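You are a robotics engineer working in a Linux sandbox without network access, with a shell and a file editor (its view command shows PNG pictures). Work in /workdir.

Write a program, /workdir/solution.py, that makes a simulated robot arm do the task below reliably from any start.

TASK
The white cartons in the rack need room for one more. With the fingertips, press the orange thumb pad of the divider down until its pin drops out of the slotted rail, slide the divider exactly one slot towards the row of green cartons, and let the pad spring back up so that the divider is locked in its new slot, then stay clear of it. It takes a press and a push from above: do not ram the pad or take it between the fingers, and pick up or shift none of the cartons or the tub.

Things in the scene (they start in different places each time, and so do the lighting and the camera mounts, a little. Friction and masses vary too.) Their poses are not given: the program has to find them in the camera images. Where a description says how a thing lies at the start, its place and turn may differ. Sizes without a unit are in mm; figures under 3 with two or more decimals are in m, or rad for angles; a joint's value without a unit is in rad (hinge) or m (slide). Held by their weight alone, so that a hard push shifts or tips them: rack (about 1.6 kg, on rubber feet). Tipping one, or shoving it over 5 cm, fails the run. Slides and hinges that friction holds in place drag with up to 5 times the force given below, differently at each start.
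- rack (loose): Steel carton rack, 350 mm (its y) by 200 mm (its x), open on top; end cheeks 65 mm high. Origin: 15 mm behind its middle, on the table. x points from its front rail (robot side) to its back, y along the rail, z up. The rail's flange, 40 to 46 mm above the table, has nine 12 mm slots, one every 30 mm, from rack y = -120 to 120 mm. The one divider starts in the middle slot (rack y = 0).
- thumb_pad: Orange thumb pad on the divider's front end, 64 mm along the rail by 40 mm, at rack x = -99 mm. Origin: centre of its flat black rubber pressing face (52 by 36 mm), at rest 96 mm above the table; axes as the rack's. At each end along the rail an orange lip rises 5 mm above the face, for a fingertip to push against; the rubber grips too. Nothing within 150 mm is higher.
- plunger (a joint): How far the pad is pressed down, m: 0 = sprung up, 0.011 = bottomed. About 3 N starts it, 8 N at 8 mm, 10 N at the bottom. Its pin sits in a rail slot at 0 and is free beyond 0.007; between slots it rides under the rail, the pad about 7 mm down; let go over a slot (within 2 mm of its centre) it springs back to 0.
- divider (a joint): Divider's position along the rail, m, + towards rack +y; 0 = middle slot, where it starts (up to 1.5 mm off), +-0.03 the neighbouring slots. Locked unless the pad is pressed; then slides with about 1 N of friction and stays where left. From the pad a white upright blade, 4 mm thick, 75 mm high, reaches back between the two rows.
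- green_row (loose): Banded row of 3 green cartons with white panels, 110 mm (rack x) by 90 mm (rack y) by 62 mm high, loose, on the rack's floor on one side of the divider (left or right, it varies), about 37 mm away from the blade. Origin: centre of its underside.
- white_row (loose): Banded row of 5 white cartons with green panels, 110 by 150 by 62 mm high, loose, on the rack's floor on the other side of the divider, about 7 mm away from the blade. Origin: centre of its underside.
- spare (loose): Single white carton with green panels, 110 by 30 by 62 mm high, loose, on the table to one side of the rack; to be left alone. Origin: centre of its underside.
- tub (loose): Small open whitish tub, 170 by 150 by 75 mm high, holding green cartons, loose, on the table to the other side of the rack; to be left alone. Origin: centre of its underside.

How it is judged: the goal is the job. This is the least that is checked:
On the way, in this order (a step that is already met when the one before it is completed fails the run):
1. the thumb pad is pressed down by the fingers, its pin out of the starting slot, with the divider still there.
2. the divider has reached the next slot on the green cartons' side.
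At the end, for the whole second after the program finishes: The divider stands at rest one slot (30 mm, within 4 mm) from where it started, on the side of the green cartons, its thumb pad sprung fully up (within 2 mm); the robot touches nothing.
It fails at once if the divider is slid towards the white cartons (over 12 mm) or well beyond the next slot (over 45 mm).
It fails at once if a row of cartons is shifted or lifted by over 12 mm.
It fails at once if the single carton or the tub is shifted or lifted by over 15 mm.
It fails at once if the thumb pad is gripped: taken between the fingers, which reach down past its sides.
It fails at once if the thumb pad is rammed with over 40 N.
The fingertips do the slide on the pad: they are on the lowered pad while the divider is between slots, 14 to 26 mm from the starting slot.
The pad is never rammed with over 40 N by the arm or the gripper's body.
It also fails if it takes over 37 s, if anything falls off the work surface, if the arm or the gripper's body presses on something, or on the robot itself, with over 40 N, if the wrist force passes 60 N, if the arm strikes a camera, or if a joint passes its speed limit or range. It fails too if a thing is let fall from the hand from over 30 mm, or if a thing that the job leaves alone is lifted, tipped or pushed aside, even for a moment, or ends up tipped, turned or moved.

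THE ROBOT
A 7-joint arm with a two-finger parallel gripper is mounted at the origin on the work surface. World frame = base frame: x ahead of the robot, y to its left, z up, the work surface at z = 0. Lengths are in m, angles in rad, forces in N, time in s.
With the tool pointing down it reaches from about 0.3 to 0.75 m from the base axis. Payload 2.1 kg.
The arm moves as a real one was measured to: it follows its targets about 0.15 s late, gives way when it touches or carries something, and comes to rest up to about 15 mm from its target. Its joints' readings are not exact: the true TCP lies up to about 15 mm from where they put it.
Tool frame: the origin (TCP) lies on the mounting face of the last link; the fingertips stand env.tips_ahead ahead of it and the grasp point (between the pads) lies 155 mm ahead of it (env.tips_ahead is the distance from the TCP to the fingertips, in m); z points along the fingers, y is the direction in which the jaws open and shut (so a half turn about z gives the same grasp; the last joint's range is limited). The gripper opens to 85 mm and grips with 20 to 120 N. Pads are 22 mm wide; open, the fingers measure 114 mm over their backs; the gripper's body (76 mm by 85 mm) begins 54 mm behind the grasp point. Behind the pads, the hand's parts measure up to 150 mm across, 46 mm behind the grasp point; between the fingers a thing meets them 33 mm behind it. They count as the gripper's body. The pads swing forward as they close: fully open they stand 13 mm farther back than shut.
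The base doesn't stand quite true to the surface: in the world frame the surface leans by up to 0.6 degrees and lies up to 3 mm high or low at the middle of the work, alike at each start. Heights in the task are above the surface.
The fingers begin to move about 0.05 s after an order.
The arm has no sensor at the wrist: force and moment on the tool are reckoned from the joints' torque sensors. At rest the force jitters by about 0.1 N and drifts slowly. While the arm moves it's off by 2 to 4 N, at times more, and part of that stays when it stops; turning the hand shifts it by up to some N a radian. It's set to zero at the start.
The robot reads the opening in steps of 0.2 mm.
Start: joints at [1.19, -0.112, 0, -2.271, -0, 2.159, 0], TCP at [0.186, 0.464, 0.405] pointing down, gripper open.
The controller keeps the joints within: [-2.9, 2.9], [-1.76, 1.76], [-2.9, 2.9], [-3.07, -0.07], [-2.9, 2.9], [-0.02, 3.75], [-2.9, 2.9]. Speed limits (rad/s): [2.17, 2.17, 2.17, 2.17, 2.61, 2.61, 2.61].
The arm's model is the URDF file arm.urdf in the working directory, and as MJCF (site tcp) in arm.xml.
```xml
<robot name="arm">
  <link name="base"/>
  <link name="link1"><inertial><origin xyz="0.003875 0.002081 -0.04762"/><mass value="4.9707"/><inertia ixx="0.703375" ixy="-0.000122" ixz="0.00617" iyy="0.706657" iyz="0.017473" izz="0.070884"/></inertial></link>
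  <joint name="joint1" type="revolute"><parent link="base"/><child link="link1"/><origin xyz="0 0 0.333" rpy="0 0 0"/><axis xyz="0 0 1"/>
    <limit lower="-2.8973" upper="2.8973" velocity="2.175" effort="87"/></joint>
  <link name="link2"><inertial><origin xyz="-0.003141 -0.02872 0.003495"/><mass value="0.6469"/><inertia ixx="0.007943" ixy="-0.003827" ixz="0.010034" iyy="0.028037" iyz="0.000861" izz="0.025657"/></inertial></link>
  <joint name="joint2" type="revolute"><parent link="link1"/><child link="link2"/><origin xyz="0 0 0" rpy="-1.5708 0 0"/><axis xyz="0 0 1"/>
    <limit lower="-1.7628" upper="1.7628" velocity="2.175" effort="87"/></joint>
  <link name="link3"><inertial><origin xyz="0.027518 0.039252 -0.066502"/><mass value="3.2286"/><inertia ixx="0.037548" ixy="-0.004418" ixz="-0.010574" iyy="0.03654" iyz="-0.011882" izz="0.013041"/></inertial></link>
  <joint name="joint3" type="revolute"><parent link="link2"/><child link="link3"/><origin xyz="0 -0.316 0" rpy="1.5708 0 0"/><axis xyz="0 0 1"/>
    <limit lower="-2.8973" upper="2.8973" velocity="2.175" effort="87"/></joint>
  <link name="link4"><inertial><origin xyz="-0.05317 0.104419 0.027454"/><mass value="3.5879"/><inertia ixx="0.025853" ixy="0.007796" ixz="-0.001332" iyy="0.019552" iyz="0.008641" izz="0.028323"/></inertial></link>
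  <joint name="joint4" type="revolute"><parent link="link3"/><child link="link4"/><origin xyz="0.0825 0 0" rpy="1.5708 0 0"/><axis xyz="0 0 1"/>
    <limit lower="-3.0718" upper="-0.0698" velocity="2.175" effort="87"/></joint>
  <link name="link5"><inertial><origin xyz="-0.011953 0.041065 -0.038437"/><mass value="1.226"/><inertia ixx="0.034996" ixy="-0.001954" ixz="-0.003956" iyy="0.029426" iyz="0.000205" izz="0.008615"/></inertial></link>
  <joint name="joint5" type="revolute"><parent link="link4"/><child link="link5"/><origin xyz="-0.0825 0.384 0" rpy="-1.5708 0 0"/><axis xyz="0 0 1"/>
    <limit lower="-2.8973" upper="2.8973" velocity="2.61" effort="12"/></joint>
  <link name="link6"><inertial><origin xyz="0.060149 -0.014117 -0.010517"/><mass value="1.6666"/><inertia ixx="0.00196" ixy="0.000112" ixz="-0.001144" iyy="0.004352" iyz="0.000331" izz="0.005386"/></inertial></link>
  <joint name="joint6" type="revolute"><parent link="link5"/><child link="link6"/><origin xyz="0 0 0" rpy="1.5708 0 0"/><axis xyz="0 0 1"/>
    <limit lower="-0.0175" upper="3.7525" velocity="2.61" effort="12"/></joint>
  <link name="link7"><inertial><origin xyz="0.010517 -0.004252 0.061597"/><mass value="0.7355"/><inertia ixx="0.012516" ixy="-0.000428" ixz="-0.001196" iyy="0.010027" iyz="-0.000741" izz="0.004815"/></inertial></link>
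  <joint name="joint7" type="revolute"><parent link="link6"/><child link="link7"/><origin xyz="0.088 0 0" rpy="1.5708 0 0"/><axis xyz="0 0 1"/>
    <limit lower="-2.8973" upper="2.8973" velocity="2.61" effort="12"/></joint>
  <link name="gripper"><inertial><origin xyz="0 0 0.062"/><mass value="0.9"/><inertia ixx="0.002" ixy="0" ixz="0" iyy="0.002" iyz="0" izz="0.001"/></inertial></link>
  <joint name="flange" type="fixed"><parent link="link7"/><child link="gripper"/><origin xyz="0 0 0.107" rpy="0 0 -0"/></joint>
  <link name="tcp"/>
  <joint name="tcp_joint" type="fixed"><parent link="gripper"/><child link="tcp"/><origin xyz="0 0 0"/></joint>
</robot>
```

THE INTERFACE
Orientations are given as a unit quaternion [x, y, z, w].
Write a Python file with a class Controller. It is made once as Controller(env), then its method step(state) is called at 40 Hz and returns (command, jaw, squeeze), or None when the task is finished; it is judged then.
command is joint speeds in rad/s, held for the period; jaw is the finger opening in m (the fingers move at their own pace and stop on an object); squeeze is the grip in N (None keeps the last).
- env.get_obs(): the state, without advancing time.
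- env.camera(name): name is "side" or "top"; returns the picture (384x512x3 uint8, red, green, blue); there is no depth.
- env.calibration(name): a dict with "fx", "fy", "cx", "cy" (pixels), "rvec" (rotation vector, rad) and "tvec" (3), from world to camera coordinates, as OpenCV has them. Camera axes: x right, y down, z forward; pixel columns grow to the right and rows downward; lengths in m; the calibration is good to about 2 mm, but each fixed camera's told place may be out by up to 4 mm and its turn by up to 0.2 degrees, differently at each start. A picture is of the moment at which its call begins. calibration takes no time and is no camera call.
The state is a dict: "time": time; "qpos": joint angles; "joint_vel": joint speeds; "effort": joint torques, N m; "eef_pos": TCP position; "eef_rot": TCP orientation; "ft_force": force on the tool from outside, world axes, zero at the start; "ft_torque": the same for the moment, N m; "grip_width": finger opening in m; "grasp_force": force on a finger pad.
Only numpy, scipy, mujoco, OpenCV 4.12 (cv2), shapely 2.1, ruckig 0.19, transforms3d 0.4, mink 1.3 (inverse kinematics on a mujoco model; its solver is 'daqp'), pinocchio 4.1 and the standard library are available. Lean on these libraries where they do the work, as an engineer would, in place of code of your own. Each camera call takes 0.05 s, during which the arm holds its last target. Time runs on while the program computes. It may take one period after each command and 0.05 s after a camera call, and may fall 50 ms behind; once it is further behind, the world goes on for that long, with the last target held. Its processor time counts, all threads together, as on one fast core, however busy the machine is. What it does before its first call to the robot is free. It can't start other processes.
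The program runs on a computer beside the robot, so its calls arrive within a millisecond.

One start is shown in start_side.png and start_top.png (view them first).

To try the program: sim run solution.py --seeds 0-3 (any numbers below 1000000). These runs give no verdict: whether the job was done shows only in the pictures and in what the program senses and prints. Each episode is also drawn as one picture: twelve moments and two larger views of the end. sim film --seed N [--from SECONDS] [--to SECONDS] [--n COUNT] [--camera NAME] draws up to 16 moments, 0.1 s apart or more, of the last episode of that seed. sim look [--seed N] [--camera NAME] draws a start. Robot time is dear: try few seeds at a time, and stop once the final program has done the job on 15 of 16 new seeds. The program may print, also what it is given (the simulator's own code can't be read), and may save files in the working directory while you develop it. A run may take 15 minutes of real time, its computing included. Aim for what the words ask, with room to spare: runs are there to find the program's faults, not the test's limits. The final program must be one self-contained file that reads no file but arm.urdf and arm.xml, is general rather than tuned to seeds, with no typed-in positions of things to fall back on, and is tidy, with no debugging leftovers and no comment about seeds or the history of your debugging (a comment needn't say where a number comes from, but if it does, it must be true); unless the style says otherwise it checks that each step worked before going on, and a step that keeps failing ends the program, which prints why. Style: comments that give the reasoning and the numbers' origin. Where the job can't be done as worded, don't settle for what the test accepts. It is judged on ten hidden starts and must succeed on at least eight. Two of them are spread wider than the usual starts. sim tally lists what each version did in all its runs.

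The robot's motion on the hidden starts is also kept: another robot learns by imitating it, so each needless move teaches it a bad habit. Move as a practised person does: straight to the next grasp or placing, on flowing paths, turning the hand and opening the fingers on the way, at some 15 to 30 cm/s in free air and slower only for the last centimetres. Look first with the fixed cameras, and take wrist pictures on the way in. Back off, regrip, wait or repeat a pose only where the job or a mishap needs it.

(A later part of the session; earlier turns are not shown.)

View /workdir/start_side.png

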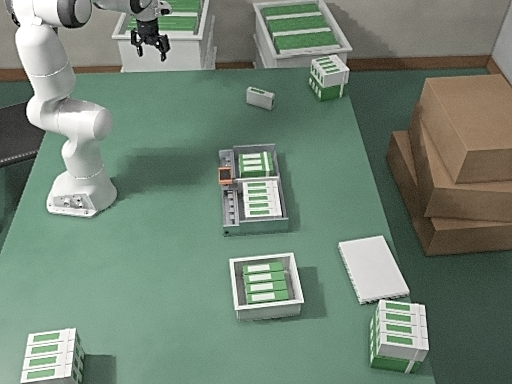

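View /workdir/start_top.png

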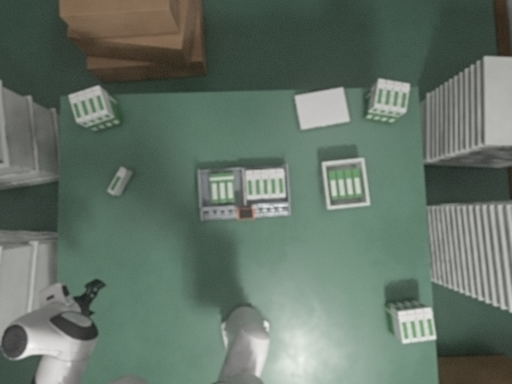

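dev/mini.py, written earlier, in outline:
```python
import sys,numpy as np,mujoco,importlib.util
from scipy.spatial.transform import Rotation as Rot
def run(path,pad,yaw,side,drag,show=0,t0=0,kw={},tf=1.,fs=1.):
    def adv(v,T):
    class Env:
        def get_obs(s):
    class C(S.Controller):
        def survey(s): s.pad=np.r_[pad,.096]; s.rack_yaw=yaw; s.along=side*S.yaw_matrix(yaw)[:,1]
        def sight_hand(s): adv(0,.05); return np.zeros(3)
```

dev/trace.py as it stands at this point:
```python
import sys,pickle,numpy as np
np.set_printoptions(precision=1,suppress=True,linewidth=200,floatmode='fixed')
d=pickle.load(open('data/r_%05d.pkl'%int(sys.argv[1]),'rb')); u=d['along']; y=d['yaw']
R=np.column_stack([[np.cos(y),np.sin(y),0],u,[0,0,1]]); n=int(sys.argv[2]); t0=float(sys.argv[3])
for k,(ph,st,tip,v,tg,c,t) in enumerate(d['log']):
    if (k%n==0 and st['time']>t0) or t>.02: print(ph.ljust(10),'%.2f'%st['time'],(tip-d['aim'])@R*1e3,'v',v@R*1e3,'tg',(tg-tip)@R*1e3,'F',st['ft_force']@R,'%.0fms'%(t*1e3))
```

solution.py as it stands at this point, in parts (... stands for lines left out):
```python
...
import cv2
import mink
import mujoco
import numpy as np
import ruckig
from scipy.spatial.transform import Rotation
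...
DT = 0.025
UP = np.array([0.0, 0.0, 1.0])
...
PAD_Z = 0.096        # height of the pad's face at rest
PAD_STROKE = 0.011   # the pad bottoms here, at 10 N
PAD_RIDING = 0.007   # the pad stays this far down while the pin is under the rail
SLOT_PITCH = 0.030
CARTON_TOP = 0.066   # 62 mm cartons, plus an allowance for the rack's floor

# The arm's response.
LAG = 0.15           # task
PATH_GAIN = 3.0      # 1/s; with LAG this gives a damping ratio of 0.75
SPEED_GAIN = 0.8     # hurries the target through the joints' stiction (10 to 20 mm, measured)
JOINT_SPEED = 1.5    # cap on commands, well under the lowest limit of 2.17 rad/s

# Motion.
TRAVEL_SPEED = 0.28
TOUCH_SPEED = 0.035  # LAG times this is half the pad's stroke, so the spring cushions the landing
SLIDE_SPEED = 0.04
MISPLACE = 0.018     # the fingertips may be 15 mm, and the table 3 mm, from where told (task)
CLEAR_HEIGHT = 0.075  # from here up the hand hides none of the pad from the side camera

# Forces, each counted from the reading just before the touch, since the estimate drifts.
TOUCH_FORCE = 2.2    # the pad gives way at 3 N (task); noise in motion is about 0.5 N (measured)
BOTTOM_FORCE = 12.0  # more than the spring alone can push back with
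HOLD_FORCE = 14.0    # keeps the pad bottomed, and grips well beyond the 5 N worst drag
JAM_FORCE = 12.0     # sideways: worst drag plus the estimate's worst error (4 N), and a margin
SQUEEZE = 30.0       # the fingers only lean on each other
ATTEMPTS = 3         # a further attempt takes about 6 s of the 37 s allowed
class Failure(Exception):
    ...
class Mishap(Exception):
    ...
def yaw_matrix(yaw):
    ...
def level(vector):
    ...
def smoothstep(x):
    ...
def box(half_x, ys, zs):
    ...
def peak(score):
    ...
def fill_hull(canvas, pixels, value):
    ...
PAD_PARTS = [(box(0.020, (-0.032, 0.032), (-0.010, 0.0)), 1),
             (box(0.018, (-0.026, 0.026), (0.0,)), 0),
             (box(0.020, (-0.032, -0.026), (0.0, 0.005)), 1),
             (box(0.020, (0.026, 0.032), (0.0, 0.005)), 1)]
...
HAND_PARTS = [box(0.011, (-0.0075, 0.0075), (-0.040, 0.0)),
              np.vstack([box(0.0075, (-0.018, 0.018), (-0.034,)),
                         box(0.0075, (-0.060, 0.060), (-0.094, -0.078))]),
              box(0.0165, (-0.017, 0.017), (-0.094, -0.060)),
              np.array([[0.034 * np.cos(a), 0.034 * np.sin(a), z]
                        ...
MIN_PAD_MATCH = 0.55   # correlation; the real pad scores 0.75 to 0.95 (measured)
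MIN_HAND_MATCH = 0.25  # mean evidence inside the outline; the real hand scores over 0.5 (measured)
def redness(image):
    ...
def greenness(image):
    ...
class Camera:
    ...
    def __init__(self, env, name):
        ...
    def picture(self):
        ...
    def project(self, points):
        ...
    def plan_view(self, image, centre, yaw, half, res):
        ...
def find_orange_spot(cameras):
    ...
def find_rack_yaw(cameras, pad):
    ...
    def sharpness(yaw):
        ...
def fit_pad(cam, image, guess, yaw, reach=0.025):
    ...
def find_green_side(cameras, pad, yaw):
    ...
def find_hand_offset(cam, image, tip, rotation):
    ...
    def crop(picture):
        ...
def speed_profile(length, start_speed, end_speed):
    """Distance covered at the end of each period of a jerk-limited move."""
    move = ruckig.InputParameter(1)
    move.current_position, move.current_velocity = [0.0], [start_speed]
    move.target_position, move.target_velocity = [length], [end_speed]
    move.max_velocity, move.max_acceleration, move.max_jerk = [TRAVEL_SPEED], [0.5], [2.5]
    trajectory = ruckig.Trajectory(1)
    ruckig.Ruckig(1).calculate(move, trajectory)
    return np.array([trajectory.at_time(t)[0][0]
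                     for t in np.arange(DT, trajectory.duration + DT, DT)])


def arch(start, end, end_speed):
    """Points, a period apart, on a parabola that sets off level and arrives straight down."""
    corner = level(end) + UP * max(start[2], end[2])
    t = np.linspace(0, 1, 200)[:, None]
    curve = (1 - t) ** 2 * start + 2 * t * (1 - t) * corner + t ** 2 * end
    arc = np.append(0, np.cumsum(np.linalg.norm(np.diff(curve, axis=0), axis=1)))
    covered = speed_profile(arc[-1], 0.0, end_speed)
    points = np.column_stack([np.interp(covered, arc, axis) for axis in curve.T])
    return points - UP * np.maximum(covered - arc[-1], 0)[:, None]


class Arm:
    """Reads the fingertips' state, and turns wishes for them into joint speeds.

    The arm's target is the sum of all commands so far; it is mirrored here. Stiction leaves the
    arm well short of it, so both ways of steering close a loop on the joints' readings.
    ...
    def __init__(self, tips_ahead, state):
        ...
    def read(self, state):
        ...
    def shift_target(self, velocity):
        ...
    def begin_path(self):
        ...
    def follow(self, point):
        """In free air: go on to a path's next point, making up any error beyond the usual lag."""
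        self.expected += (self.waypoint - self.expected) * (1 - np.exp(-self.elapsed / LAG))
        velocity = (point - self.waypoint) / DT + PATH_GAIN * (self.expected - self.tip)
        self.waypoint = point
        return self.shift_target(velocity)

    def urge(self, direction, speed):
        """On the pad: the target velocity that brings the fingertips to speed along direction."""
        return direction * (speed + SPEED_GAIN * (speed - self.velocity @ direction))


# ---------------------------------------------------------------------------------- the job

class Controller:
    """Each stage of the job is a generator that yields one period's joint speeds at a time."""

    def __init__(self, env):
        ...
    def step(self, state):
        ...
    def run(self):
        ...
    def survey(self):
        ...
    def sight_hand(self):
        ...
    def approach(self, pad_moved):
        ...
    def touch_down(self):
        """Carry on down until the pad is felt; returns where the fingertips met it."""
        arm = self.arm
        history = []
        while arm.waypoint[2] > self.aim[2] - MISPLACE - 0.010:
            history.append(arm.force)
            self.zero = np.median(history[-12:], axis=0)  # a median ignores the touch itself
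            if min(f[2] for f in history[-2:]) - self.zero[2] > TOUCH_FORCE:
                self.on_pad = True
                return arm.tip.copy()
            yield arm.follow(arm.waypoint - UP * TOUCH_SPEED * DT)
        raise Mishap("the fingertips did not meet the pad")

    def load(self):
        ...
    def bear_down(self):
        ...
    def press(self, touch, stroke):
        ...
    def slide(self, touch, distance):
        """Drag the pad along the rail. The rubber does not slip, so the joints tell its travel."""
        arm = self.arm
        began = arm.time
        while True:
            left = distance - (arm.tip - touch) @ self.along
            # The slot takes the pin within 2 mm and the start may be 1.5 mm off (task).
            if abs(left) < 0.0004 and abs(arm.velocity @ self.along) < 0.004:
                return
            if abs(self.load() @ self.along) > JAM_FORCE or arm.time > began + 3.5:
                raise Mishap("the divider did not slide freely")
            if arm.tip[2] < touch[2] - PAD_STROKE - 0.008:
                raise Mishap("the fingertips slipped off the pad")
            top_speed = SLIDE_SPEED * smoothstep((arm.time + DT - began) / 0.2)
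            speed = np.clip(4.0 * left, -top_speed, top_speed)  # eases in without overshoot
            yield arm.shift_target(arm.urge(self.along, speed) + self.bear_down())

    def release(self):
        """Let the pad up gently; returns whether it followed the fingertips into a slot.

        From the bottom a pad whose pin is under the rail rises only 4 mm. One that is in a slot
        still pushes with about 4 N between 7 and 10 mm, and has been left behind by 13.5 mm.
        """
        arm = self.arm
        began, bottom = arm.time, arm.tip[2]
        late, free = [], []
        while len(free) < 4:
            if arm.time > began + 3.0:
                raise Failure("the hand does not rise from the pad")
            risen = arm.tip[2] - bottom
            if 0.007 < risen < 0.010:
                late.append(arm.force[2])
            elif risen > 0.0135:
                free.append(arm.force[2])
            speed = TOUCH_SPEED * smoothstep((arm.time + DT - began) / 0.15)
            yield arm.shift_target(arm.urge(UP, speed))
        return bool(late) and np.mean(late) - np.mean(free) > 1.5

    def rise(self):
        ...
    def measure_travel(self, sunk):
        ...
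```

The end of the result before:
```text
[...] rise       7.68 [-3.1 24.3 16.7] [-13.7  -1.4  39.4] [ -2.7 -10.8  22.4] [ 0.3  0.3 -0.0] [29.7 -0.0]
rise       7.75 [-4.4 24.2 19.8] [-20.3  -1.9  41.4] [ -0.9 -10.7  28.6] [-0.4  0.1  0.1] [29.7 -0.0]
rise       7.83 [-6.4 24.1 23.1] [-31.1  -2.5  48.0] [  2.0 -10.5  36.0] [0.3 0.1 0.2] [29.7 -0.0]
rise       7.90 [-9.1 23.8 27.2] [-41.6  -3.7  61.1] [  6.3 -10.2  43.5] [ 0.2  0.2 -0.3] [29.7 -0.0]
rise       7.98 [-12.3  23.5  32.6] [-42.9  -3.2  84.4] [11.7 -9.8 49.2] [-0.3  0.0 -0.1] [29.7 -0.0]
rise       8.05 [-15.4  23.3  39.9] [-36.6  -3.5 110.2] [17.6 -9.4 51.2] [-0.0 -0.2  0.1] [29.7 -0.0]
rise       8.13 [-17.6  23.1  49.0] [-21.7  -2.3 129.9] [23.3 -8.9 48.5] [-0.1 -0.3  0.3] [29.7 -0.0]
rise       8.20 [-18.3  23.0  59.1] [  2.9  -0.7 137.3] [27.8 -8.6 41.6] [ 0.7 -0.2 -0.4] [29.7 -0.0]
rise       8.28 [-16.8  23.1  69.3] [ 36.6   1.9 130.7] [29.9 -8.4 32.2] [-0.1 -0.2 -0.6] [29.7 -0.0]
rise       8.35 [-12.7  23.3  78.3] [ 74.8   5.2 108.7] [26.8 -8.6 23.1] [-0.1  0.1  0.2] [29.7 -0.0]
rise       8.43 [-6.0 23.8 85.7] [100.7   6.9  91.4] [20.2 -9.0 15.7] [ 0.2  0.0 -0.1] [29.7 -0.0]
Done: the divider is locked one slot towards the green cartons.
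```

```bash
cd /workdir; python3 - <<'E'
s=open('solution.py').read()
def rep(a,b):
    global s
    assert s.count(a)==1,a
    s=s.replace(a,b)
rep('''LAG = 0.15           # task
PATH_GAIN = 3.0      # 1/s; with LAG this gives a damping ratio of 0.75
SPEED_GAIN = 0.8     # hurries the target through the joints' stiction (10 to 20 mm, measured)
''','''LAG = 0.19           # once its target stops, the arm coasts on for this long (measured)
PATH_GAIN = 2.5      # 1/s; with LAG this gives a damping ratio of 0.7
''')
rep('''TOUCH_SPEED = 0.035  # LAG times this is half the pad's stroke, so the spring cushions the landing
SLIDE_SPEED = 0.04
MISPLACE = 0.018     # the fingertips may be 15 mm, and the table 3 mm, from where told (task)
''','''TOUCH_SPEED = 0.04   # coasting from this takes less than the pad's stroke, so the spring cushions
SLIDE_SPEED = 0.035
RELEASE_SPEED = 0.05
MISPLACE = 0.015     # the fingertips may be this far from where the joints put them (task)
''')
rep('''    move.max_velocity, move.max_acceleration, move.max_jerk = [TRAVEL_SPEED], [0.5], [2.5]
''','''    # The arm swings at about 1.3 Hz (measured), so harder braking would make it stall and restart.
    move.max_velocity, move.max_jerk = [TRAVEL_SPEED], [1.2]
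    move.max_acceleration, move.min_acceleration = [0.5], [-0.3]
''')
rep('''        """In free air: go on to a path's next point, making up any error beyond the usual lag."""''',
'''        """Go on to a path's next point, making up sideways error beyond the usual lag.

        Height is left uncorrected: where it matters, it is found by touch.
        """''')
rep("PATH_GAIN * (self.expected - self.tip)","PATH_GAIN * level(self.expected - self.tip)")
rep('''
    def urge(self, direction, speed):
        """On the pad: the target velocity that brings the fingertips to speed along direction."""
        return direction * (speed + SPEED_GAIN * (speed - self.velocity @ direction))
''','')
rep('''    arm well short of it, so both ways of steering close a loop on the joints' readings.''','''    arm up to 15 mm short of it, so positions are always judged by the joints' readings.''')
rep("while arm.waypoint[2] > self.aim[2] - MISPLACE - 0.010:","while arm.waypoint[2] > self.aim[2] - 2 * MISPLACE - LAG * TOUCH_SPEED:")
rep('''        began = arm.time
        while True:''','''        began = arm.time
        coast = 0.0  # travel already ordered that the lagging arm has yet to make
        while True:''')
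rep("abs(left) < 0.0004 and abs(arm.velocity @ self.along) < 0.004","abs(left) < 0.0006 and abs(arm.velocity @ self.along) < 0.006")
rep("arm.time > began + 3.5","arm.time > began + 4.0")
rep('''            speed = np.clip(4.0 * left, -top_speed, top_speed)  # eases in without overshoot
            yield arm.shift_target(arm.urge(self.along, speed) + self.bear_down())
''','''            speed = np.clip(6.0 * (left - coast), -top_speed, top_speed)
            coast += (speed - coast / LAG) * DT
            yield arm.shift_target(self.along * speed + self.bear_down())
''')
rep('''        late, free = [], []
''','''        late, free = [], []
        arm.begin_path()
''')
rep('''            speed = TOUCH_SPEED * smoothstep((arm.time + DT - began) / 0.15)
            yield arm.shift_target(arm.urge(UP, speed))
''','''            speed = RELEASE_SPEED * smoothstep((arm.time + DT - began) / 0.15)
            yield arm.follow(arm.waypoint + UP * speed * DT)
''')
rep("if 0.007 < risen < 0.010:","if 0.0065 < risen < 0.010:"); rep("between 7 and 10 mm","between 6.5 and 10 mm")
open('solution.py','w').write(s)
E
cat > dev/tune.py <<'E'
from mini import *
import io,contextlib
for pad,yaw in(((.44,.1),-.2),((.62,-.05),.2)):
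  for side in(1,-1):
    for drag,tf in((1,1),(5,1),(3,.7),(3,1.25)):
        with contextlib.redirect_stdout(io.StringIO()) as o: L=run('solution.py',pad,yaw,side,drag,tf=tf)
        S=[l for l in L if l[0]=='slide']
        print(pad,side,drag,tf,'T %.2f slide %.2f max %.1f end %.1f'%(L[-1][1],len(S)*.025,max(l[6][0] for l in L),L[-1][6][0]),o.getvalue().count('Not'),[int(l[3][1]) for l in S[::4]])
E
python3 dev/tune.py
```

```text
(0.44, 0.1) 1 1 1 T 8.13 slide 1.93 max 29.7 end 29.7 0 [0, 0, 0, 0, 0, 6, 32, 47, 41, 32, 29, 32, 29, 18, 5, 0, 2, 6, 7, 4]
(0.44, 0.1) 1 5 1 T 8.23 slide 2.05 max 29.6 end 29.6 0 [0, 0, 0, 0, 0, 0, 6, 31, 44, 40, 32, 29, 31, 30, 20, 7, 0, 2, 6, 7, 5]
(0.44, 0.1) 1 3 0.7 T 8.38 slide 2.35 max 29.4 end 29.4 0 [0, 0, 0, 0, 0, 0, 23, 43, 42, 34, 29, 30, 31, 21, 7, 0, 3, 8, 9, 6, 0, 0, 0, 0]
(0.44, 0.1) 1 3 1.25 T 8.53 slide 2.15 max 29.8 end 29.8 0 [0, 1, 0, 0, 0, 0, 8, 30, 43, 40, 31, 31, 43, 38, 19, 0, 0, 0, 0, 0, 2, 3]
(0.44, 0.1) -1 1 1 T 7.63 slide 1.70 max 30.3 end 30.3 0 [0, 0, 0, 9, 29, 46, 46, 37, 31, 31, 27, 14, 3, 0, 2, 5, 6]
(0.44, 0.1) -1 5 1 T 7.73 slide 1.80 max 30.0 end 30.0 0 [0, 0, 0, 0, 7, 26, 44, 45, 37, 32, 34, 29, 16, 3, 0, 2, 6, 6]
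(0.44, 0.1) -1 3 0.7 T 7.83 slide 2.02 max 30.1 end 30.1 0 [0, 0, 0, 7, 25, 40, 44, 38, 32, 31, 26, 16, 5, 1, 4, 8, 7, 3, 0, 0, 0]
(0.44, 0.1) -1 3 1.25 T 7.83 slide 1.75 max 30.3 end 30.3 0 [0, -1, 0, 0, 16, 41, 47, 39, 33, 32, 32, 24, 12, 2, 0, 2, 5, 4]
(0.62, -0.05) 1 1 1 T 9.63 slide 2.38 max 30.4 end 30.4 0 [0, -1, 0, 0, 0, 1, 0, 2, 19, 33, 41, 42, 38, 33, 35, 32, 25, 9, 0, 0, 0, 0, 3, 6]
(0.62, -0.05) 1 5 1 T 9.83 slide 2.60 max 30.7 end 30.7 0 [0, 0, 0, 0, 0, 1, 0, 0, 0, 0, 2, 11, 24, 35, 40, 38, 39, 35, 29, 17, 4, 0, 0, 3, 6, 8]
(0.62, -0.05) 1 3 0.7 T 9.58 slide 2.45 max 30.1 end 30.1 0 [-1, -2, 0, 0, 0, -1, 0, 0, 0, 10, 24, 35, 40, 38, 35, 36, 33, 21, 7, 0, 0, 1, 7, 10, 6]
(0.62, -0.05) 1 3 1.25 T 9.83 slide 2.53 max 30.4 end 30.4 0 [0, 0, 0, 0, 0, 1, 0, 0, 0, 3, 17, 30, 38, 40, 39, 35, 36, 28, 14, 1, 0, 0, 0, 1, 3, 5]
(0.62, -0.05) -1 1 1 T 9.20 slide 1.60 max 30.4 end 30.4 0 [0, 2, 8, 24, 38, 42, 40, 34, 27, 18, 9, 1, 0, 1, 4, 8]
(0.62, -0.05) -1 5 1 T 9.40 slide 1.80 max 30.0 end 30.0 0 [0, 0, 0, 9, 29, 42, 45, 38, 30, 27, 26, 19, 8, 0, 0, 1, 3, 6]
(0.62, -0.05) -1 3 0.7 T 9.08 slide 1.60 max 30.1 end 30.1 0 [1, 3, 11, 27, 42, 46, 38, 31, 27, 19, 11, 3, 1, 4, 8, 8]
(0.62, -0.05) -1 3 1.25 T 9.40 slide 1.80 max 30.1 end 30.1 0 [0, 0, 4, 19, 36, 42, 41, 35, 30, 29, 25, 15, 4, 0, 0, 1, 1, 4]
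```

```bash
cd /workdir; python3 - <<'E'
s=open('solution.py').read()
s=s.replace("6.0 * (left - coast)","KK * (left - coast)").replace("coast / LAG","coast / TT").replace("top_speed = SLIDE_SPEED *","top_speed = (SLIDE_SPEED if abs(distance-left)>0.0005 else TU) *").replace("0.0006 and abs(arm.velocity @ self.along) < 0.006","0.0006 and abs(arm.velocity @ self.along) < 0.01")
open('dev/tmp.py','w').write(s)
E
cat > dev/tune2.py <<'E'
from mini import *
import io,contextlib,itertools
from multiprocessing import Pool
def ev(a):
  KK,TT,TU,V=a; R=[]
  for pad,yaw in(((.44,.1),-.2),((.62,-.05),.2)):
    for side in(1,-1):
      for drag,tf in((1,1),(5,1),(3,.85),(3,1.15)):
        with contextlib.redirect_stdout(io.StringIO()) as o: L=run('dev/tmp.py',pad,yaw,side,drag,tf=tf,kw=dict(KK=KK,TT=TT,TU=TU,SLIDE_SPEED=V))
        S=[l for l in L if l[0]=='slide']; v=np.array([l[3][1] for l in S])
        R.append((len(S)*.025,max(l[6][0] for l in L),L[-1][6][0],np.abs(np.diff(v[::3])).sum()/2/v.max()))
  R=np.array(R); return '%s T %.2f/%.2f max %.1f end %.1f..%.1f wig %.2f'%(a,R[:,0].mean(),R[:,0].max(),R[:,1].max(),R[:,2].min(),R[:,2].max(),R[:,3].mean())
for r in Pool(4).map(ev,[(k,t,tu,v) for k in(3,4.5,7) for t in(.14,.16,.18) for tu,v in((.035,.035),(.05,.03),(.045,.025))]): print(r)
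E
OMP_NUM_THREADS=1 python3 dev/tune2.py
```

```text
(3, 0.14, 0.035, 0.035) T 2.12/2.68 max 30.2 end 29.5..30.2 wig 1.06
(3, 0.14, 0.05, 0.03) T 2.05/2.70 max 30.3 end 29.5..30.3 wig 1.09
(3, 0.14, 0.045, 0.025) T 2.20/2.98 max 30.3 end 29.5..30.3 wig 1.21
(3, 0.16, 0.035, 0.035) T 2.28/2.95 max 30.2 end 29.4..30.2 wig 1.07
(3, 0.16, 0.05, 0.03) T 2.19/3.03 max 30.2 end 29.5..30.2 wig 1.09
(3, 0.16, 0.045, 0.025) T 2.30/3.30 max 30.3 end 29.5..30.3 wig 1.22
(3, 0.18, 0.035, 0.035) T 2.40/3.03 max 30.2 end 29.4..30.2 wig 1.09
(3, 0.18, 0.05, 0.03) T 2.34/3.08 max 30.2 end 29.5..30.2 wig 1.09
(3, 0.18, 0.045, 0.025) T 2.44/3.40 max 30.2 end 29.4..30.2 wig 1.23
(4.5, 0.14, 0.035, 0.035) T 1.94/2.53 max 30.6 end 29.6..30.6 wig 1.11
(4.5, 0.14, 0.05, 0.03) T 1.91/2.62 max 30.4 end 29.5..30.4 wig 1.16
(4.5, 0.14, 0.045, 0.025) T 2.08/2.93 max 30.4 end 29.6..30.4 wig 1.23
(4.5, 0.16, 0.035, 0.035) T 1.96/2.53 max 30.6 end 29.4..30.6 wig 1.11
(4.5, 0.16, 0.05, 0.03) T 1.97/2.60 max 30.3 end 29.6..30.3 wig 1.17
(4.5, 0.16, 0.045, 0.025) T 2.13/2.93 max 30.5 end 29.5..30.5 wig 1.25
(4.5, 0.18, 0.035, 0.035) T 2.04/2.55 max 30.5 end 29.5..30.5 wig 1.12
(4.5, 0.18, 0.05, 0.03) T 2.00/2.60 max 30.4 end 29.3..30.4 wig 1.17
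(4.5, 0.18, 0.045, 0.025) T 2.18/2.95 max 30.5 end 29.4..30.5 wig 1.26
(7, 0.14, 0.035, 0.035) T 1.59/2.05 max 31.5 end 29.2..31.5 wig 1.00
(7, 0.14, 0.05, 0.03) T 1.54/2.08 max 31.7 end 29.5..31.7 wig 1.05
(7, 0.14, 0.045, 0.025) T 1.74/2.45 max 31.4 end 29.5..31.4 wig 1.09
(7, 0.16, 0.035, 0.035) T 1.95/2.73 max 30.6 end 29.4..30.6 wig 1.10
(7, 0.16, 0.05, 0.03) T 1.85/2.83 max 30.8 end 29.8..30.8 wig 1.14
(7, 0.16, 0.045, 0.025) T 1.98/3.05 max 30.6 end 29.5..30.6 wig 1.19
(7, 0.18, 0.035, 0.035) T 2.02/2.60 max 30.7 end 29.7..30.7 wig 1.16
(7, 0.18, 0.05, 0.03) T 2.00/2.70 max 30.5 end 29.4..30.5 wig 1.20
(7, 0.18, 0.045, 0.025) T 2.19/3.00 max 30.5 end 29.7..30.5 wig 1.27
```

```bash
cd /workdir; python3 - <<'E'
s=open('solution.py').read()
s=s.replace("LAG = 0.19           # once its target stops, the arm coasts on for this long (measured)","LAG = 0.15           # task").replace("damping ratio of 0.7","damping ratio of 0.8").replace("SLIDE_SPEED = 0.035","SLIDE_SPEED = 0.04").replace("6.0 * (left","5.0 * (left").replace("self.along) < 0.006","self.along) < 0.008")
open('solution.py','w').write(s)
E
cat solution.py dev/logger.py > dev/logged.py; sim run dev/logged.py --seeds 7-9 | grep -v drawn; python3 dev/trace.py 16326 3 2.2;  python3 dev/trace.py 48280 4 1.8
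```

```text
seed 7: ran (9.07 s)
  peaks (forces smoothed over 0.04 s; joint_speed as a share of its limit): {'wrist_N': 18.81, 'joint_speed': 0.26}
  printed:
    shift [7.9 0.  0.6]
    travel 28.5 sunk 0
    Done: the divider is locked one slot towards the green cartons.
    key 48280 pad [0.533 0.188 0.096] yaw -6.8 along [-0.12 -0.99 -0.  ]
seed 8: ran (9.27 s)
  peaks (forces smoothed over 0.04 s; joint_speed as a share of its limit): {'wrist_N': 17.19, 'joint_speed': 0.29}
  printed:
    shift [ 0.6 -2.1 -2.3]
    travel 29.5 sunk 0
    Done: the divider is locked one slot towards the green cartons.
    key 30348 pad [0.496 0.056 0.096] yaw 7.0 along [-0.12  0.99  0.  ]
seed 9: ran (9.85 s)
  peaks (forces smoothed over 0.04 s; joint_speed as a share of its limit): {'wrist_N': 18.25, 'joint_speed': 0.28}
  printed:
    The hand was not seen; aiming by the joints' readings alone.
    shift [0. 0. 0.]
    travel 30.0 sunk 0
    Done: the divider is locked one slot towards the green cartons.
    key 16326 pad [ 0.619 -0.04   0.096] yaw 7.0 along [-0.12  0.99  0.  ]
3 run
approach   0.00 [-368.6  553.0  134.6] v [-0.0 -0.3 -0.2] tg [ 0.0 -0.0 -0.0] F [0.0 0.0 0.0] 47ms
approach   2.27 [-131.5  193.0  117.5] v [ 166.7 -226.4  -36.3] tg [ 37.5 -36.6  -9.3] F [-2.3 -1.1 -1.3] 0ms
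approach   2.35 [-119.1  176.0  114.6] v [ 163.0 -228.5  -40.4] tg [ 37.0 -36.9 -10.0] F [-3.8 -0.8 -1.0] 0ms
approach   2.42 [-107.0  158.8  111.5] v [ 159.0 -229.4  -44.2] tg [ 36.7 -37.0 -10.8] F [-3.3 -1.1 -1.0] 0ms
approach   2.50 [-95.2 141.6 108.1] v [ 154.7 -229.8  -48.3] tg [ 36.6 -37.0 -11.9] F [-2.1 -0.8 -0.8] 0ms
approach   2.58 [-83.7 124.5 104.4] v [ 152.0 -228.0  -52.9] tg [ 36.4 -36.7 -13.3] F [-2.8 -1.6 -0.6] 0ms
approach   2.65 [-72.4 107.4 100.2] v [ 150.1 -225.6  -58.3] tg [ 36.0 -35.7 -14.9] F [-2.3 -0.9 -0.4] 0ms
approach   2.73 [-61.3  90.6  95.5] v [ 146.1 -221.2  -68.4] tg [ 34.9 -33.7 -16.4] F [-2.7 -1.3  0.1] 0ms
approach   2.80 [-50.6  74.4  90.0] v [ 139.2 -211.0  -79.0] tg [ 33.0 -30.5 -17.5] F [-2.5 -2.1 -0.5] 0ms
approach   2.92 [-34.2  50.1  79.2] v [ 114.0 -169.1  -95.1] tg [ 24.1 -17.0 -13.7] F [-1.9 -1.9 -0.6] 0ms
approach   3.00 [-27.1  40.2  72.4] v [  82.7 -100.6  -84.6] tg [ 22.9 -15.9 -14.4] F [-2.1 -2.7 -1.0] 0ms
approach   3.08 [-21.0  33.4  66.5] v [ 79.0 -82.4 -75.6] tg [ 21.7 -16.6 -16.1] F [-3.3 -1.9 -0.7] 0ms
approach   3.15 [-15.4  26.9  60.7] v [ 70.8 -90.6 -82.2] tg [ 19.7 -16.1 -17.9] F [-2.6 -0.7 -1.4] 0ms
approach   3.23 [-10.5  19.8  54.0] v [ 58.5 -95.1 -97.0] tg [ 17.2 -13.3 -18.5] F [-2.3 -0.8 -0.8] 0ms
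approach   3.30 [-6.6 12.9 46.3] v [  45.0  -86.7 -108.6] tg [ 14.6  -9.0 -17.1] F [-3.4 -2.3 -1.2] 0ms
approach   3.38 [-3.7  7.3 38.0] v [  32.7  -62.5 -111.0] tg [ 12.1  -4.5 -14.1] F [-3.2 -2.9 -1.5] 1ms
approach   3.45 [-1.5  3.7 30.2] v [ 23.7 -32.4 -97.7] tg [ 10.0  -1.3 -10.2] F [-2.3 -2.9 -1.6] 0ms
approach   3.52 [-0.0  2.3 23.7] v [ 16.7  -5.6 -75.6] tg [ 8.3  0.1 -7.0] F [-1.5 -2.6 -0.9] 0ms
touch_down 3.60 [ 0.9  2.4 18.9] v [  8.1   7.2 -51.9] tg [ 7.0 -0.0 -5.2] F [-2.2 -1.9 -0.4] 0ms
touch_down 3.67 [ 1.3  3.1 15.7] v [  3.4   7.8 -32.4] tg [ 6.2 -1.0 -5.1] F [-2.5 -1.8 -0.6] 0ms
touch_down 3.75 [ 1.5  3.4 13.8] v [  1.7  -0.1 -23.0] tg [ 5.6 -1.7 -6.1] F [-2.5 -2.1 -0.3] 0ms
touch_down 3.83 [ 1.6  3.3 12.0] v [  1.5  -3.5 -24.6] tg [ 5.1 -2.2 -7.4] F [-2.2 -2.6 -1.2] 0ms
touch_down 3.90 [1.7 3.0 9.9] v [  0.4  -6.0 -33.3] tg [ 4.7 -2.4 -8.2] F [-2.1 -2.7 -0.8] 0ms
touch_down 3.98 [1.6 2.4 7.1] v [ -1.8 -10.0 -41.0] tg [ 4.4 -2.2 -8.5] F [-2.3 -2.2 -0.4] 0ms
touch_down 4.05 [1.6 1.7 4.0] v [  0.0  -4.7 -38.1] tg [ 4.1 -1.9 -8.3] F [-2.7  1.2  2.8] 1ms
press      4.12 [1.6 1.7 2.1] v [  0.4  -0.0 -12.8] tg [ 4.1 -1.9 -9.6] F [-3.0  0.2  2.9] 1ms
press      4.20 [1.6 1.7 1.3] v [-0.7  0.3 -9.5] tg [  4.1  -1.8 -11.8] F [-3.6  0.5  3.9] 0ms
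press      4.28 [1.6 1.7 0.3] v [  0.8   1.6 -17.7] tg [  4.2  -1.9 -13.4] F [-3.5  0.5  5.1] 0ms
press      4.35 [ 1.6  1.7 -1.4] v [  1.1   0.4 -25.9] tg [  4.1  -1.9 -13.8] F [-3.7  0.5  6.6] 0ms
press      4.42 [ 1.6  1.7 -3.5] v [  0.8   1.7 -25.8] tg [  4.2  -1.9 -13.6] F [-4.8  1.2  7.5] 0ms
press      4.50 [ 1.6  1.8 -5.2] v [  0.5   0.2 -19.5] tg [  4.1  -2.0 -13.4] F [-5.4  0.7  8.4] 0ms
press      4.58 [ 1.6  1.7 -6.4] v [  1.1   1.0 -12.0] tg [  4.1  -1.9 -13.5] F [-5.1  0.6  9.6] 0ms
slide      4.65 [ 1.6  1.8 -7.2] v [-0.4  0.3 -1.7] tg [  4.1  -1.9 -13.4] F [-6.4  0.3 13.5] 0ms
slide      4.72 [ 1.6  1.8 -7.2] v [ 0.4 -0.5  1.3] tg [  4.1  -0.9 -13.6] F [-6.3  0.0 12.9] 0ms
slide      4.80 [ 1.6  1.8 -7.2] v [ 0.2 -0.5  0.5] tg [  4.1   1.5 -13.7] F [-6.4 -0.1 12.9] 1ms
slide      4.88 [ 1.6  1.9 -7.2] v [0.7 0.9 0.8] tg [  4.1   4.4 -13.8] F [-6.5 -1.4 13.2] 0ms
slide      4.95 [ 1.6  2.1 -7.2] v [-0.1  1.8 -0.6] tg [  4.1   7.2 -13.7] F [-6.7 -3.1 13.6] 0ms
slide      5.03 [ 1.6  2.4 -7.3] v [ 0.3  5.4 -0.7] tg [  4.1   9.9 -13.5] F [-7.2 -4.5 14.4] 1ms
slide      5.10 [ 1.7  3.4 -7.3] v [ 0.6 20.6 -1.8] tg [  4.0  11.9 -12.8] F [-8.9 -4.5 16.7] 0ms
slide      5.17 [ 1.8  5.5 -7.3] v [-0.1 34.0  1.1] tg [  4.0  12.9 -11.9] F [-9.6 -4.8 15.8] 0ms
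slide      5.25 [ 1.8  8.4 -7.3] v [-0.2 43.7 -0.3] tg [  3.9  13.0 -11.3] F [-9.4 -4.7 15.1] 0ms
slide      5.33 [ 1.8 11.6 -7.2] v [ 0.1 44.6  0.5] tg [  3.9  12.7 -11.0] F [-9.0 -5.5 14.3] 0ms
slide      5.40 [ 1.9 15.0 -7.2] v [ 0.4 45.6 -0.5] tg [  3.9  12.3 -11.0] F [-8.1 -5.3 13.2] 0ms
slide      5.47 [ 1.9 18.2 -7.2] v [ 0.8 41.6  0.7] tg [  3.8  12.0 -11.0] F [-8.2 -5.9 12.9] 2ms
slide      5.55 [ 1.9 21.2 -7.1] v [-0.2 39.8 -0.5] tg [  3.8  11.1 -11.2] F [-8.3 -6.0 13.1] 0ms
slide      5.62 [ 2.0 24.0 -7.1] v [-0.2 35.6  0.3] tg [  3.8   9.7 -11.1] F [-9.0 -4.9 14.0] 0ms
slide      5.70 [ 2.0 26.6 -7.1] v [ 0.4 29.2  0.4] tg [  3.8   8.0 -11.1] F [-7.9 -4.8 13.0] 0ms
slide      5.78 [ 2.0 28.4 -7.1] v [ 0.9 19.1  0.8] tg [  3.8   6.5 -11.2] F [-7.3 -5.0 13.0] 0ms
slide      5.85 [ 2.0 29.4 -7.1] v [ 0.4  8.1 -0.1] tg [  3.8   5.7 -11.4] F [-8.0 -4.9 12.8] 1ms
slide      5.92 [ 2.0 29.7 -7.1] v [0.1 0.7 0.0] tg [  3.8   5.7 -11.6] F [-8.0 -5.2 12.7] 0ms
slide      6.00 [ 2.0 29.7 -7.1] v [-0.0  0.4 -0.3] tg [  3.8   6.0 -11.7] F [-8.0 -5.1 12.8] 0ms
slide      6.08 [ 2.0 29.8 -7.1] v [-0.2  2.0 -0.8] tg [  3.8   6.3 -11.9] F [-7.9 -5.2 12.9] 0ms
slide      6.15 [ 2.0 29.9 -7.1] v [0.3 3.0 0.1] tg [  3.8   6.6 -11.9] F [-8.0 -5.2 13.2] 0ms
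slide      6.22 [ 2.0 30.1 -7.1] v [0.2 4.2 0.1] tg [  3.8   6.7 -12.0] F [-7.9 -5.3 13.3] 0ms
slide      6.30 [ 2.0 30.4 -7.1] v [1.2 6.5 0.7] tg [  3.8   6.6 -12.1] F [-8.0 -5.6 13.1] 0ms
slide      6.38 [ 2.0 30.9 -7.1] v [0.1 5.5 0.1] tg [  3.8   6.3 -12.2] F [-8.0 -5.6 13.1] 1ms
release    6.45 [ 2.0 31.2 -7.1] v [-0.4  5.0 -0.6] tg [  3.8   5.9 -11.1] F [-7.9 -5.5 13.1] 0ms
release    6.53 [ 2.0 31.5 -7.1] v [0.4 1.7 0.7] tg [ 3.8  5.7 -7.8] F [-7.7 -5.6 12.9] 0ms
release    6.60 [ 2.1 31.5 -7.0] v [-0.4 -0.4  1.2] tg [ 3.7  5.6 -4.2] F [-7.4 -5.4 10.7] 0ms
release    6.67 [ 2.1 31.5 -6.8] v [ 1.0 -0.8  2.9] tg [ 3.6  5.6 -0.6] F [-6.8 -5.5  8.1] 0ms
release    6.75 [ 2.3 31.5 -6.1] v [ 0.9  0.9 13.5] tg [3.3 5.7 2.5] F [-8.8 -5.1  7.1] 0ms
release    6.83 [ 2.4 31.5 -4.7] v [ 2.4 -1.6 27.7] tg [3.2 5.7 4.8] F [-8.3 -4.7  6.6] 1ms
release    6.90 [ 2.6 31.5 -2.3] v [-0.8 -0.4 32.8] tg [2.9 5.7 6.2] F [-9.8 -4.9  5.2] 0ms
release    6.97 [ 2.9 31.5  0.4] v [11.8  1.3 37.7] tg [2.4 5.7 7.2] F [-9.0 -4.4  4.1] 0ms
release    7.05 [ 3.9 31.8  3.3] v [15.1  5.4 37.6] tg [1.1 5.4 8.1] F [-7.4 -4.1  2.3] 0ms
release    7.12 [ 5.0 32.6  5.8] v [10.1 20.8 24.9] tg [-0.5  4.5  9.3] F [-3.0 -3.3 -1.9] 0ms
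release    7.20 [ 5.8 34.3  7.5] v [10.4 22.5 22.0] tg [-2.0  2.4 11.4] F [-2.5 -2.8 -2.1] 0ms
rise       7.28 [ 6.7 35.3  9.5] v [12.1  4.0 31.9] tg [-3.4  1.0 12.7] F [-2.6 -1.6 -2.9] 0ms
rise       7.35 [ 7.8 35.3 12.5] v [16.2 -2.8 46.1] tg [-4.5  1.1 12.3] F [-2.7 -2.9 -1.9] 0ms
rise       7.42 [ 9.1 35.1 16.2] v [17.6 -4.6 50.0] tg [-6.0  1.3 11.8] F [-3.0 -2.0 -1.7] 0ms
rise       7.50 [10.0 35.0 19.7] v [ 4.5 -2.1 42.4] tg [-7.2  1.6 12.8] F [-3.0 -2.2 -1.8] 0ms
rise       7.58 [10.1 35.0 22.8] v [-2.5  0.2 41.7] tg [-7.5  1.8 15.5] F [-2.6 -1.8 -1.3] 0ms
rise       7.65 [ 9.8 35.1 26.3] v [-4.8  0.5 52.7] tg [-7.6  1.8 18.9] F [-2.6 -2.2 -1.9] 0ms
rise       7.72 [ 9.3 35.1 30.9] v [-6.3  2.7 71.8] tg [-7.3  2.0 21.8] F [-2.2 -1.8 -1.6] 0ms
rise       7.80 [ 8.7 35.1 37.0] v [-7.5  0.5 93.9] tg [-6.8  2.0 23.0] F [-3.2 -2.2 -2.1] 0ms
rise       7.88 [ 8.2 35.2 44.7] v [ -6.3   1.0 110.1] tg [-6.3  2.1 22.3] F [-3.1 -2.2 -2.2] 0ms
rise       7.95 [ 7.9 35.3 53.2] v [ -5.7  -1.1 113.6] tg [-5.8  2.2 19.7] F [-2.2 -1.7 -1.5] 0ms
rise       8.03 [ 7.5 35.3 61.5] v [ -6.2  -1.1 104.2] tg [-5.3  2.3 15.9] F [-3.1 -2.8 -2.0] 0ms
rise       8.10 [ 7.1 35.4 68.6] v [-5.4  0.3 84.3] tg [-4.6  2.3 11.6] F [-3.1 -3.0 -1.6] 0ms
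rise       8.18 [ 6.7 35.4 73.9] v [-4.0  3.3 58.1] tg [-3.9  2.4  7.6] F [-3.7 -1.7 -0.5] 0ms
rise       8.25 [ 6.4 35.4 77.2] v [-2.3  0.6 30.2] tg [-3.2  2.4  4.8] F [-3.5 -1.8 -0.8] 0ms
rise       8.32 [ 6.4 35.5 78.6] v [ 0.6 -0.3  6.9] tg [-2.8  2.5  3.5] F [-4.0 -2.1 -1.7] 0ms
rise       8.40 [ 6.3 35.5 78.7] v [-2.4 -0.0 -1.8] tg [-2.7  2.5  3.3] F [-3.6 -1.9 -1.9] 0ms
rise       8.47 [ 6.2 35.5 78.7] v [-0.5 -0.5 -0.9] tg [-2.6  2.5  3.4] F [-3.9 -2.0 -1.8] 0ms
approach   0.00 [-385.1 -231.9  134.0] v [-0.6  0.1 -0.3] tg [ 0.0  0.0 -0.0] F [0.0 0.0 0.0] 41ms
approach   1.90 [-112.0  -56.8  108.9] v [242.5 123.9 -65.2] tg [ 46.4  12.7 -16.5] F [0.2 1.3 0.3] 0ms
approach   2.00 [-88.2 -44.4 101.5] v [232.0 123.2 -85.0] tg [ 42.3  11.2 -19.0] F [0.5 2.1 0.6] 1ms
approach   2.10 [-66.2 -32.5  92.0] v [ 207.2  113.9 -102.4] tg [ 36.1   8.3 -20.5] F [-1.4  2.6  0.2] 1ms
approach   2.25 [-39.9 -18.0  75.4] v [ 123.8   69.1 -109.3] tg [ 21.6   0.4 -15.6] F [ 0.4  4.0 -0.5] 0ms
approach   2.35 [-30.2 -13.8  65.9] v [ 82.6  26.2 -86.3] tg [ 20.5   0.6 -17.9] F [-0.3  2.6  0.2] 0ms
approach   2.45 [-22.5 -10.8  56.7] v [ 74.6  33.9 -98.5] tg [ 19.2   0.7 -19.6] F [-0.2  2.3  0.8] 0ms
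approach   2.55 [-15.4  -6.9  46.1] v [  66.6   38.9 -112.5] tg [ 16.4  -1.4 -17.8] F [-0.9  1.9  0.5] 1ms
approach   2.65 [-9.3 -3.5 35.0] v [  51.9   24.1 -107.4] tg [ 12.9  -4.1 -13.1] F [-0.1  2.5  0.5] 0ms
approach   2.75 [-4.9 -2.2 25.6] v [ 35.7   1.8 -79.3] tg [ 9.8 -5.3 -8.3] F [0.6 2.7 0.8] 0ms
touch_down 2.85 [-2.2 -2.6 19.1] v [ 19.7  -8.8 -49.2] tg [ 7.3 -4.5 -5.9] F [0.7 2.5 1.0] 0ms
touch_down 2.95 [-0.9 -3.3 15.2] v [  7.6  -3.7 -32.2] tg [ 5.9 -3.2 -5.9] F [0.8 2.6 1.0] 1ms
touch_down 3.05 [-0.6 -3.3 12.2] v [  2.2   1.3 -27.9] tg [ 5.6 -2.4 -6.9] F [0.2 2.9 0.8] 0ms
touch_down 3.15 [-0.3 -3.1  9.3] v [  3.7   4.9 -32.5] tg [ 5.3 -1.9 -8.0] F [0.2 2.9 0.1] 0ms
touch_down 3.25 [ 0.1 -2.5  5.7] v [  5.3   7.2 -39.1] tg [ 4.8 -1.8 -8.4] F [0.1 2.9 0.5] 0ms
press      3.35 [ 0.2 -2.4  2.7] v [ -0.3   0.1 -17.1] tg [ 4.7 -1.8 -9.4] F [-0.9  3.1  4.8] 0ms
press      3.45 [ 0.3 -2.4  1.5] v [ -0.1  -1.4 -11.6] tg [  4.6  -1.8 -11.8] F [-1.5  3.0  5.9] 0ms
press      3.55 [ 0.2 -2.4 -0.2] v [  0.0  -0.2 -22.3] tg [  4.7  -1.8 -13.2] F [-2.3  3.2  7.2] 1ms
press      3.65 [ 0.2 -2.4 -2.6] v [  0.7  -0.5 -24.5] tg [  4.7  -1.7 -13.5] F [-3.1  3.1  8.3] 0ms
press      3.75 [ 0.2 -2.5 -4.9] v [  0.6   0.1 -18.9] tg [  4.6  -1.7 -13.7] F [-3.9  3.9  8.6] 1ms
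press      3.85 [ 0.2 -2.5 -6.5] v [  0.0  -0.2 -13.5] tg [  4.7  -1.6 -14.3] F [-3.7  3.9  9.4] 0ms
slide      3.95 [ 0.2 -2.5 -6.8] v [ 0.8 -0.5  1.8] tg [  4.7  -0.6 -14.2] F [-5.3  4.4 14.0] 0ms
slide      4.05 [ 0.2 -2.5 -6.8] v [-0.1  1.4 -0.7] tg [  4.7   2.8 -14.5] F [-5.5  3.9 14.1] 0ms
slide      4.15 [ 0.3 -2.2 -6.9] v [1.0 1.6 0.6] tg [  4.6   6.6 -14.3] F [-6.3  1.8 15.2] 0ms
slide      4.25 [ 0.3 -2.0 -7.0] v [0.4 0.4 0.5] tg [  4.6  10.3 -13.6] F [-7.5 -0.1 16.6] 0ms
slide      4.35 [ 0.3 -1.1 -7.0] v [ 0.9 22.0  0.0] tg [  4.6  13.4 -12.8] F [-7.7 -1.2 16.5] 0ms
slide      4.45 [ 0.3  2.2 -7.0] v [ 0.1 41.5  0.8] tg [  4.6  14.1 -12.2] F [-6.5 -1.9 15.6] 0ms
slide      4.55 [ 0.3  6.8 -7.0] v [-0.7 45.5 -0.4] tg [  4.6  13.6 -11.8] F [-6.5 -1.9 15.9] 0ms
slide      4.65 [ 0.2 11.2 -7.0] v [-0.6 41.7 -0.1] tg [  4.6  13.2 -11.4] F [-6.6 -2.8 15.3] 1ms
slide      4.75 [ 0.2 15.3 -7.0] v [ 0.3 39.9 -0.4] tg [  4.7  12.8 -11.1] F [-6.5 -2.1 15.2] 0ms
slide      4.85 [ 0.2 19.2 -7.1] v [ 1.0 39.1  0.1] tg [  4.7  11.3 -10.7] F [-6.4 -2.1 15.6] 0ms
slide      4.95 [ 0.2 22.7 -7.1] v [-0.5 31.8 -0.5] tg [  4.7   8.9 -10.5] F [-6.1 -1.2 14.6] 0ms
slide      5.05 [ 0.1 25.2 -7.1] v [ 0.1 17.2 -0.6] tg [  4.8   6.9 -10.4] F [-6.0 -0.7 14.7] 0ms
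slide      5.15 [ 0.1 26.0 -7.1] v [-0.1  2.1  0.0] tg [  4.8   6.3 -10.3] F [-6.0 -1.0 14.8] 0ms
slide      5.25 [ 0.1 26.1 -7.1] v [-0.1  0.3  0.3] tg [  4.8   6.6 -10.2] F [-6.0 -0.9 14.8] 0ms
slide      5.35 [ 0.1 26.1 -7.1] v [-0.2  0.5 -0.3] tg [  4.8   7.0 -10.2] F [-6.2 -1.2 14.6] 0ms
slide      5.45 [ 0.1 26.2 -7.1] v [0.7 2.1 1.1] tg [  4.8   7.3 -10.2] F [-6.0 -1.5 14.6] 0ms
slide      5.55 [ 0.1 26.6 -7.1] v [-0.5  4.7 -0.6] tg [  4.8   7.3 -10.2] F [-6.3 -1.6 14.4] 0ms
slide      5.65 [ 0.1 27.2 -7.1] v [0.6 5.1 0.5] tg [  4.8   6.9 -10.3] F [-6.3 -1.2 14.4] 0ms
release    5.75 [ 0.1 27.5 -7.1] v [-1.8  2.0 -0.6] tg [ 4.8  6.5 -8.3] F [-6.0 -1.3 14.7] 1ms
release    5.85 [ 0.2 27.7 -7.0] v [-0.2  0.3  0.3] tg [ 4.7  6.4 -3.5] F [-5.8 -1.5 12.9] 0ms
release    5.95 [ 0.3 27.6 -6.6] v [1.2 0.0 7.9] tg [4.5 6.6 1.1] F [-6.6 -1.1 10.6] 0ms
release    6.05 [ 0.6 27.6 -4.9] v [ 9.6  2.5 25.7] tg [4.0 6.7 4.4] F [-7.7  0.2  9.0] 0ms
release    6.15 [ 1.4 27.9 -1.7] v [11.1  5.4 37.5] tg [3.0 6.4 6.2] F [-6.1  0.6  7.0] 0ms
release    6.25 [ 3.1 28.5  2.2] v [20.2  8.7 38.1] tg [0.7 5.8 7.2] F [-4.4  1.4  4.6] 0ms
release    6.35 [ 5.1 29.7  5.6] v [16.3 20.7 21.5] tg [-2.3  4.3  8.9] F [-1.1  3.1  0.8] 0ms
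release    6.45 [ 6.7 31.6  7.5] v [15.2 10.8 22.2] tg [-5.5  1.6 11.9] F [-0.3  3.3  0.9] 0ms
rise       6.55 [ 8.0 31.4 10.6] v [ 12.5 -10.7  40.1] tg [-7.2  1.6 12.4] F [-0.2  3.1  0.7] 0ms
rise       6.65 [ 8.8 30.3 15.3] v [ 0.8 -7.8 48.2] tg [-8.0  2.9 11.8] F [1.1 2.9 1.5] 0ms
rise       6.75 [ 8.6 30.0 19.9] v [-2.6  1.5 44.4] tg [-7.8  3.6 13.3] F [0.4 3.0 0.1] 1ms
rise       6.85 [ 8.1 30.2 24.3] v [-5.0  2.9 47.2] tg [-7.3  3.7 17.3] F [ 0.5  3.1 -0.2] 0ms
rise       6.95 [ 7.6 30.4 30.0] v [-6.1  2.6 67.8] tg [-6.4  3.7 21.4] F [-0.1  4.0 -0.3] 0ms
rise       7.05 [ 6.9 30.7 38.1] v [-6.9  2.7 95.3] tg [-5.3  3.6 23.2] F [-0.4  3.6 -0.8] 0ms
rise       7.15 [ 6.4 30.8 48.7] v [ -1.1   1.0 114.1] tg [-4.2  3.6 21.4] F [-0.6  3.3  0.1] 1ms
rise       7.25 [ 6.4 30.8 60.0] v [  0.8   0.1 108.2] tg [-3.5  3.7 16.7] F [-0.5  3.1  0.5] 1ms
rise       7.35 [ 6.4 30.8 69.5] v [ 0.1  1.4 80.4] tg [-2.9  3.8 10.8] F [0.4 2.6 0.3] 0ms
rise       7.45 [ 6.4 31.1 75.7] v [ 0.5  3.5 43.1] tg [-2.2  3.6  5.9] F [-0.2  2.5  0.7] 0ms
rise       7.55 [ 6.6 31.4 78.2] v [ 2.8  3.3 10.0] tg [-1.7  3.3  3.5] F [-0.6  3.1  0.5] 0ms
rise       7.65 [ 6.7 31.8 78.6] v [-0.4  3.5 -0.5] tg [-1.9  2.9  3.2] F [-0.2  2.8  0.2] 0ms
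```

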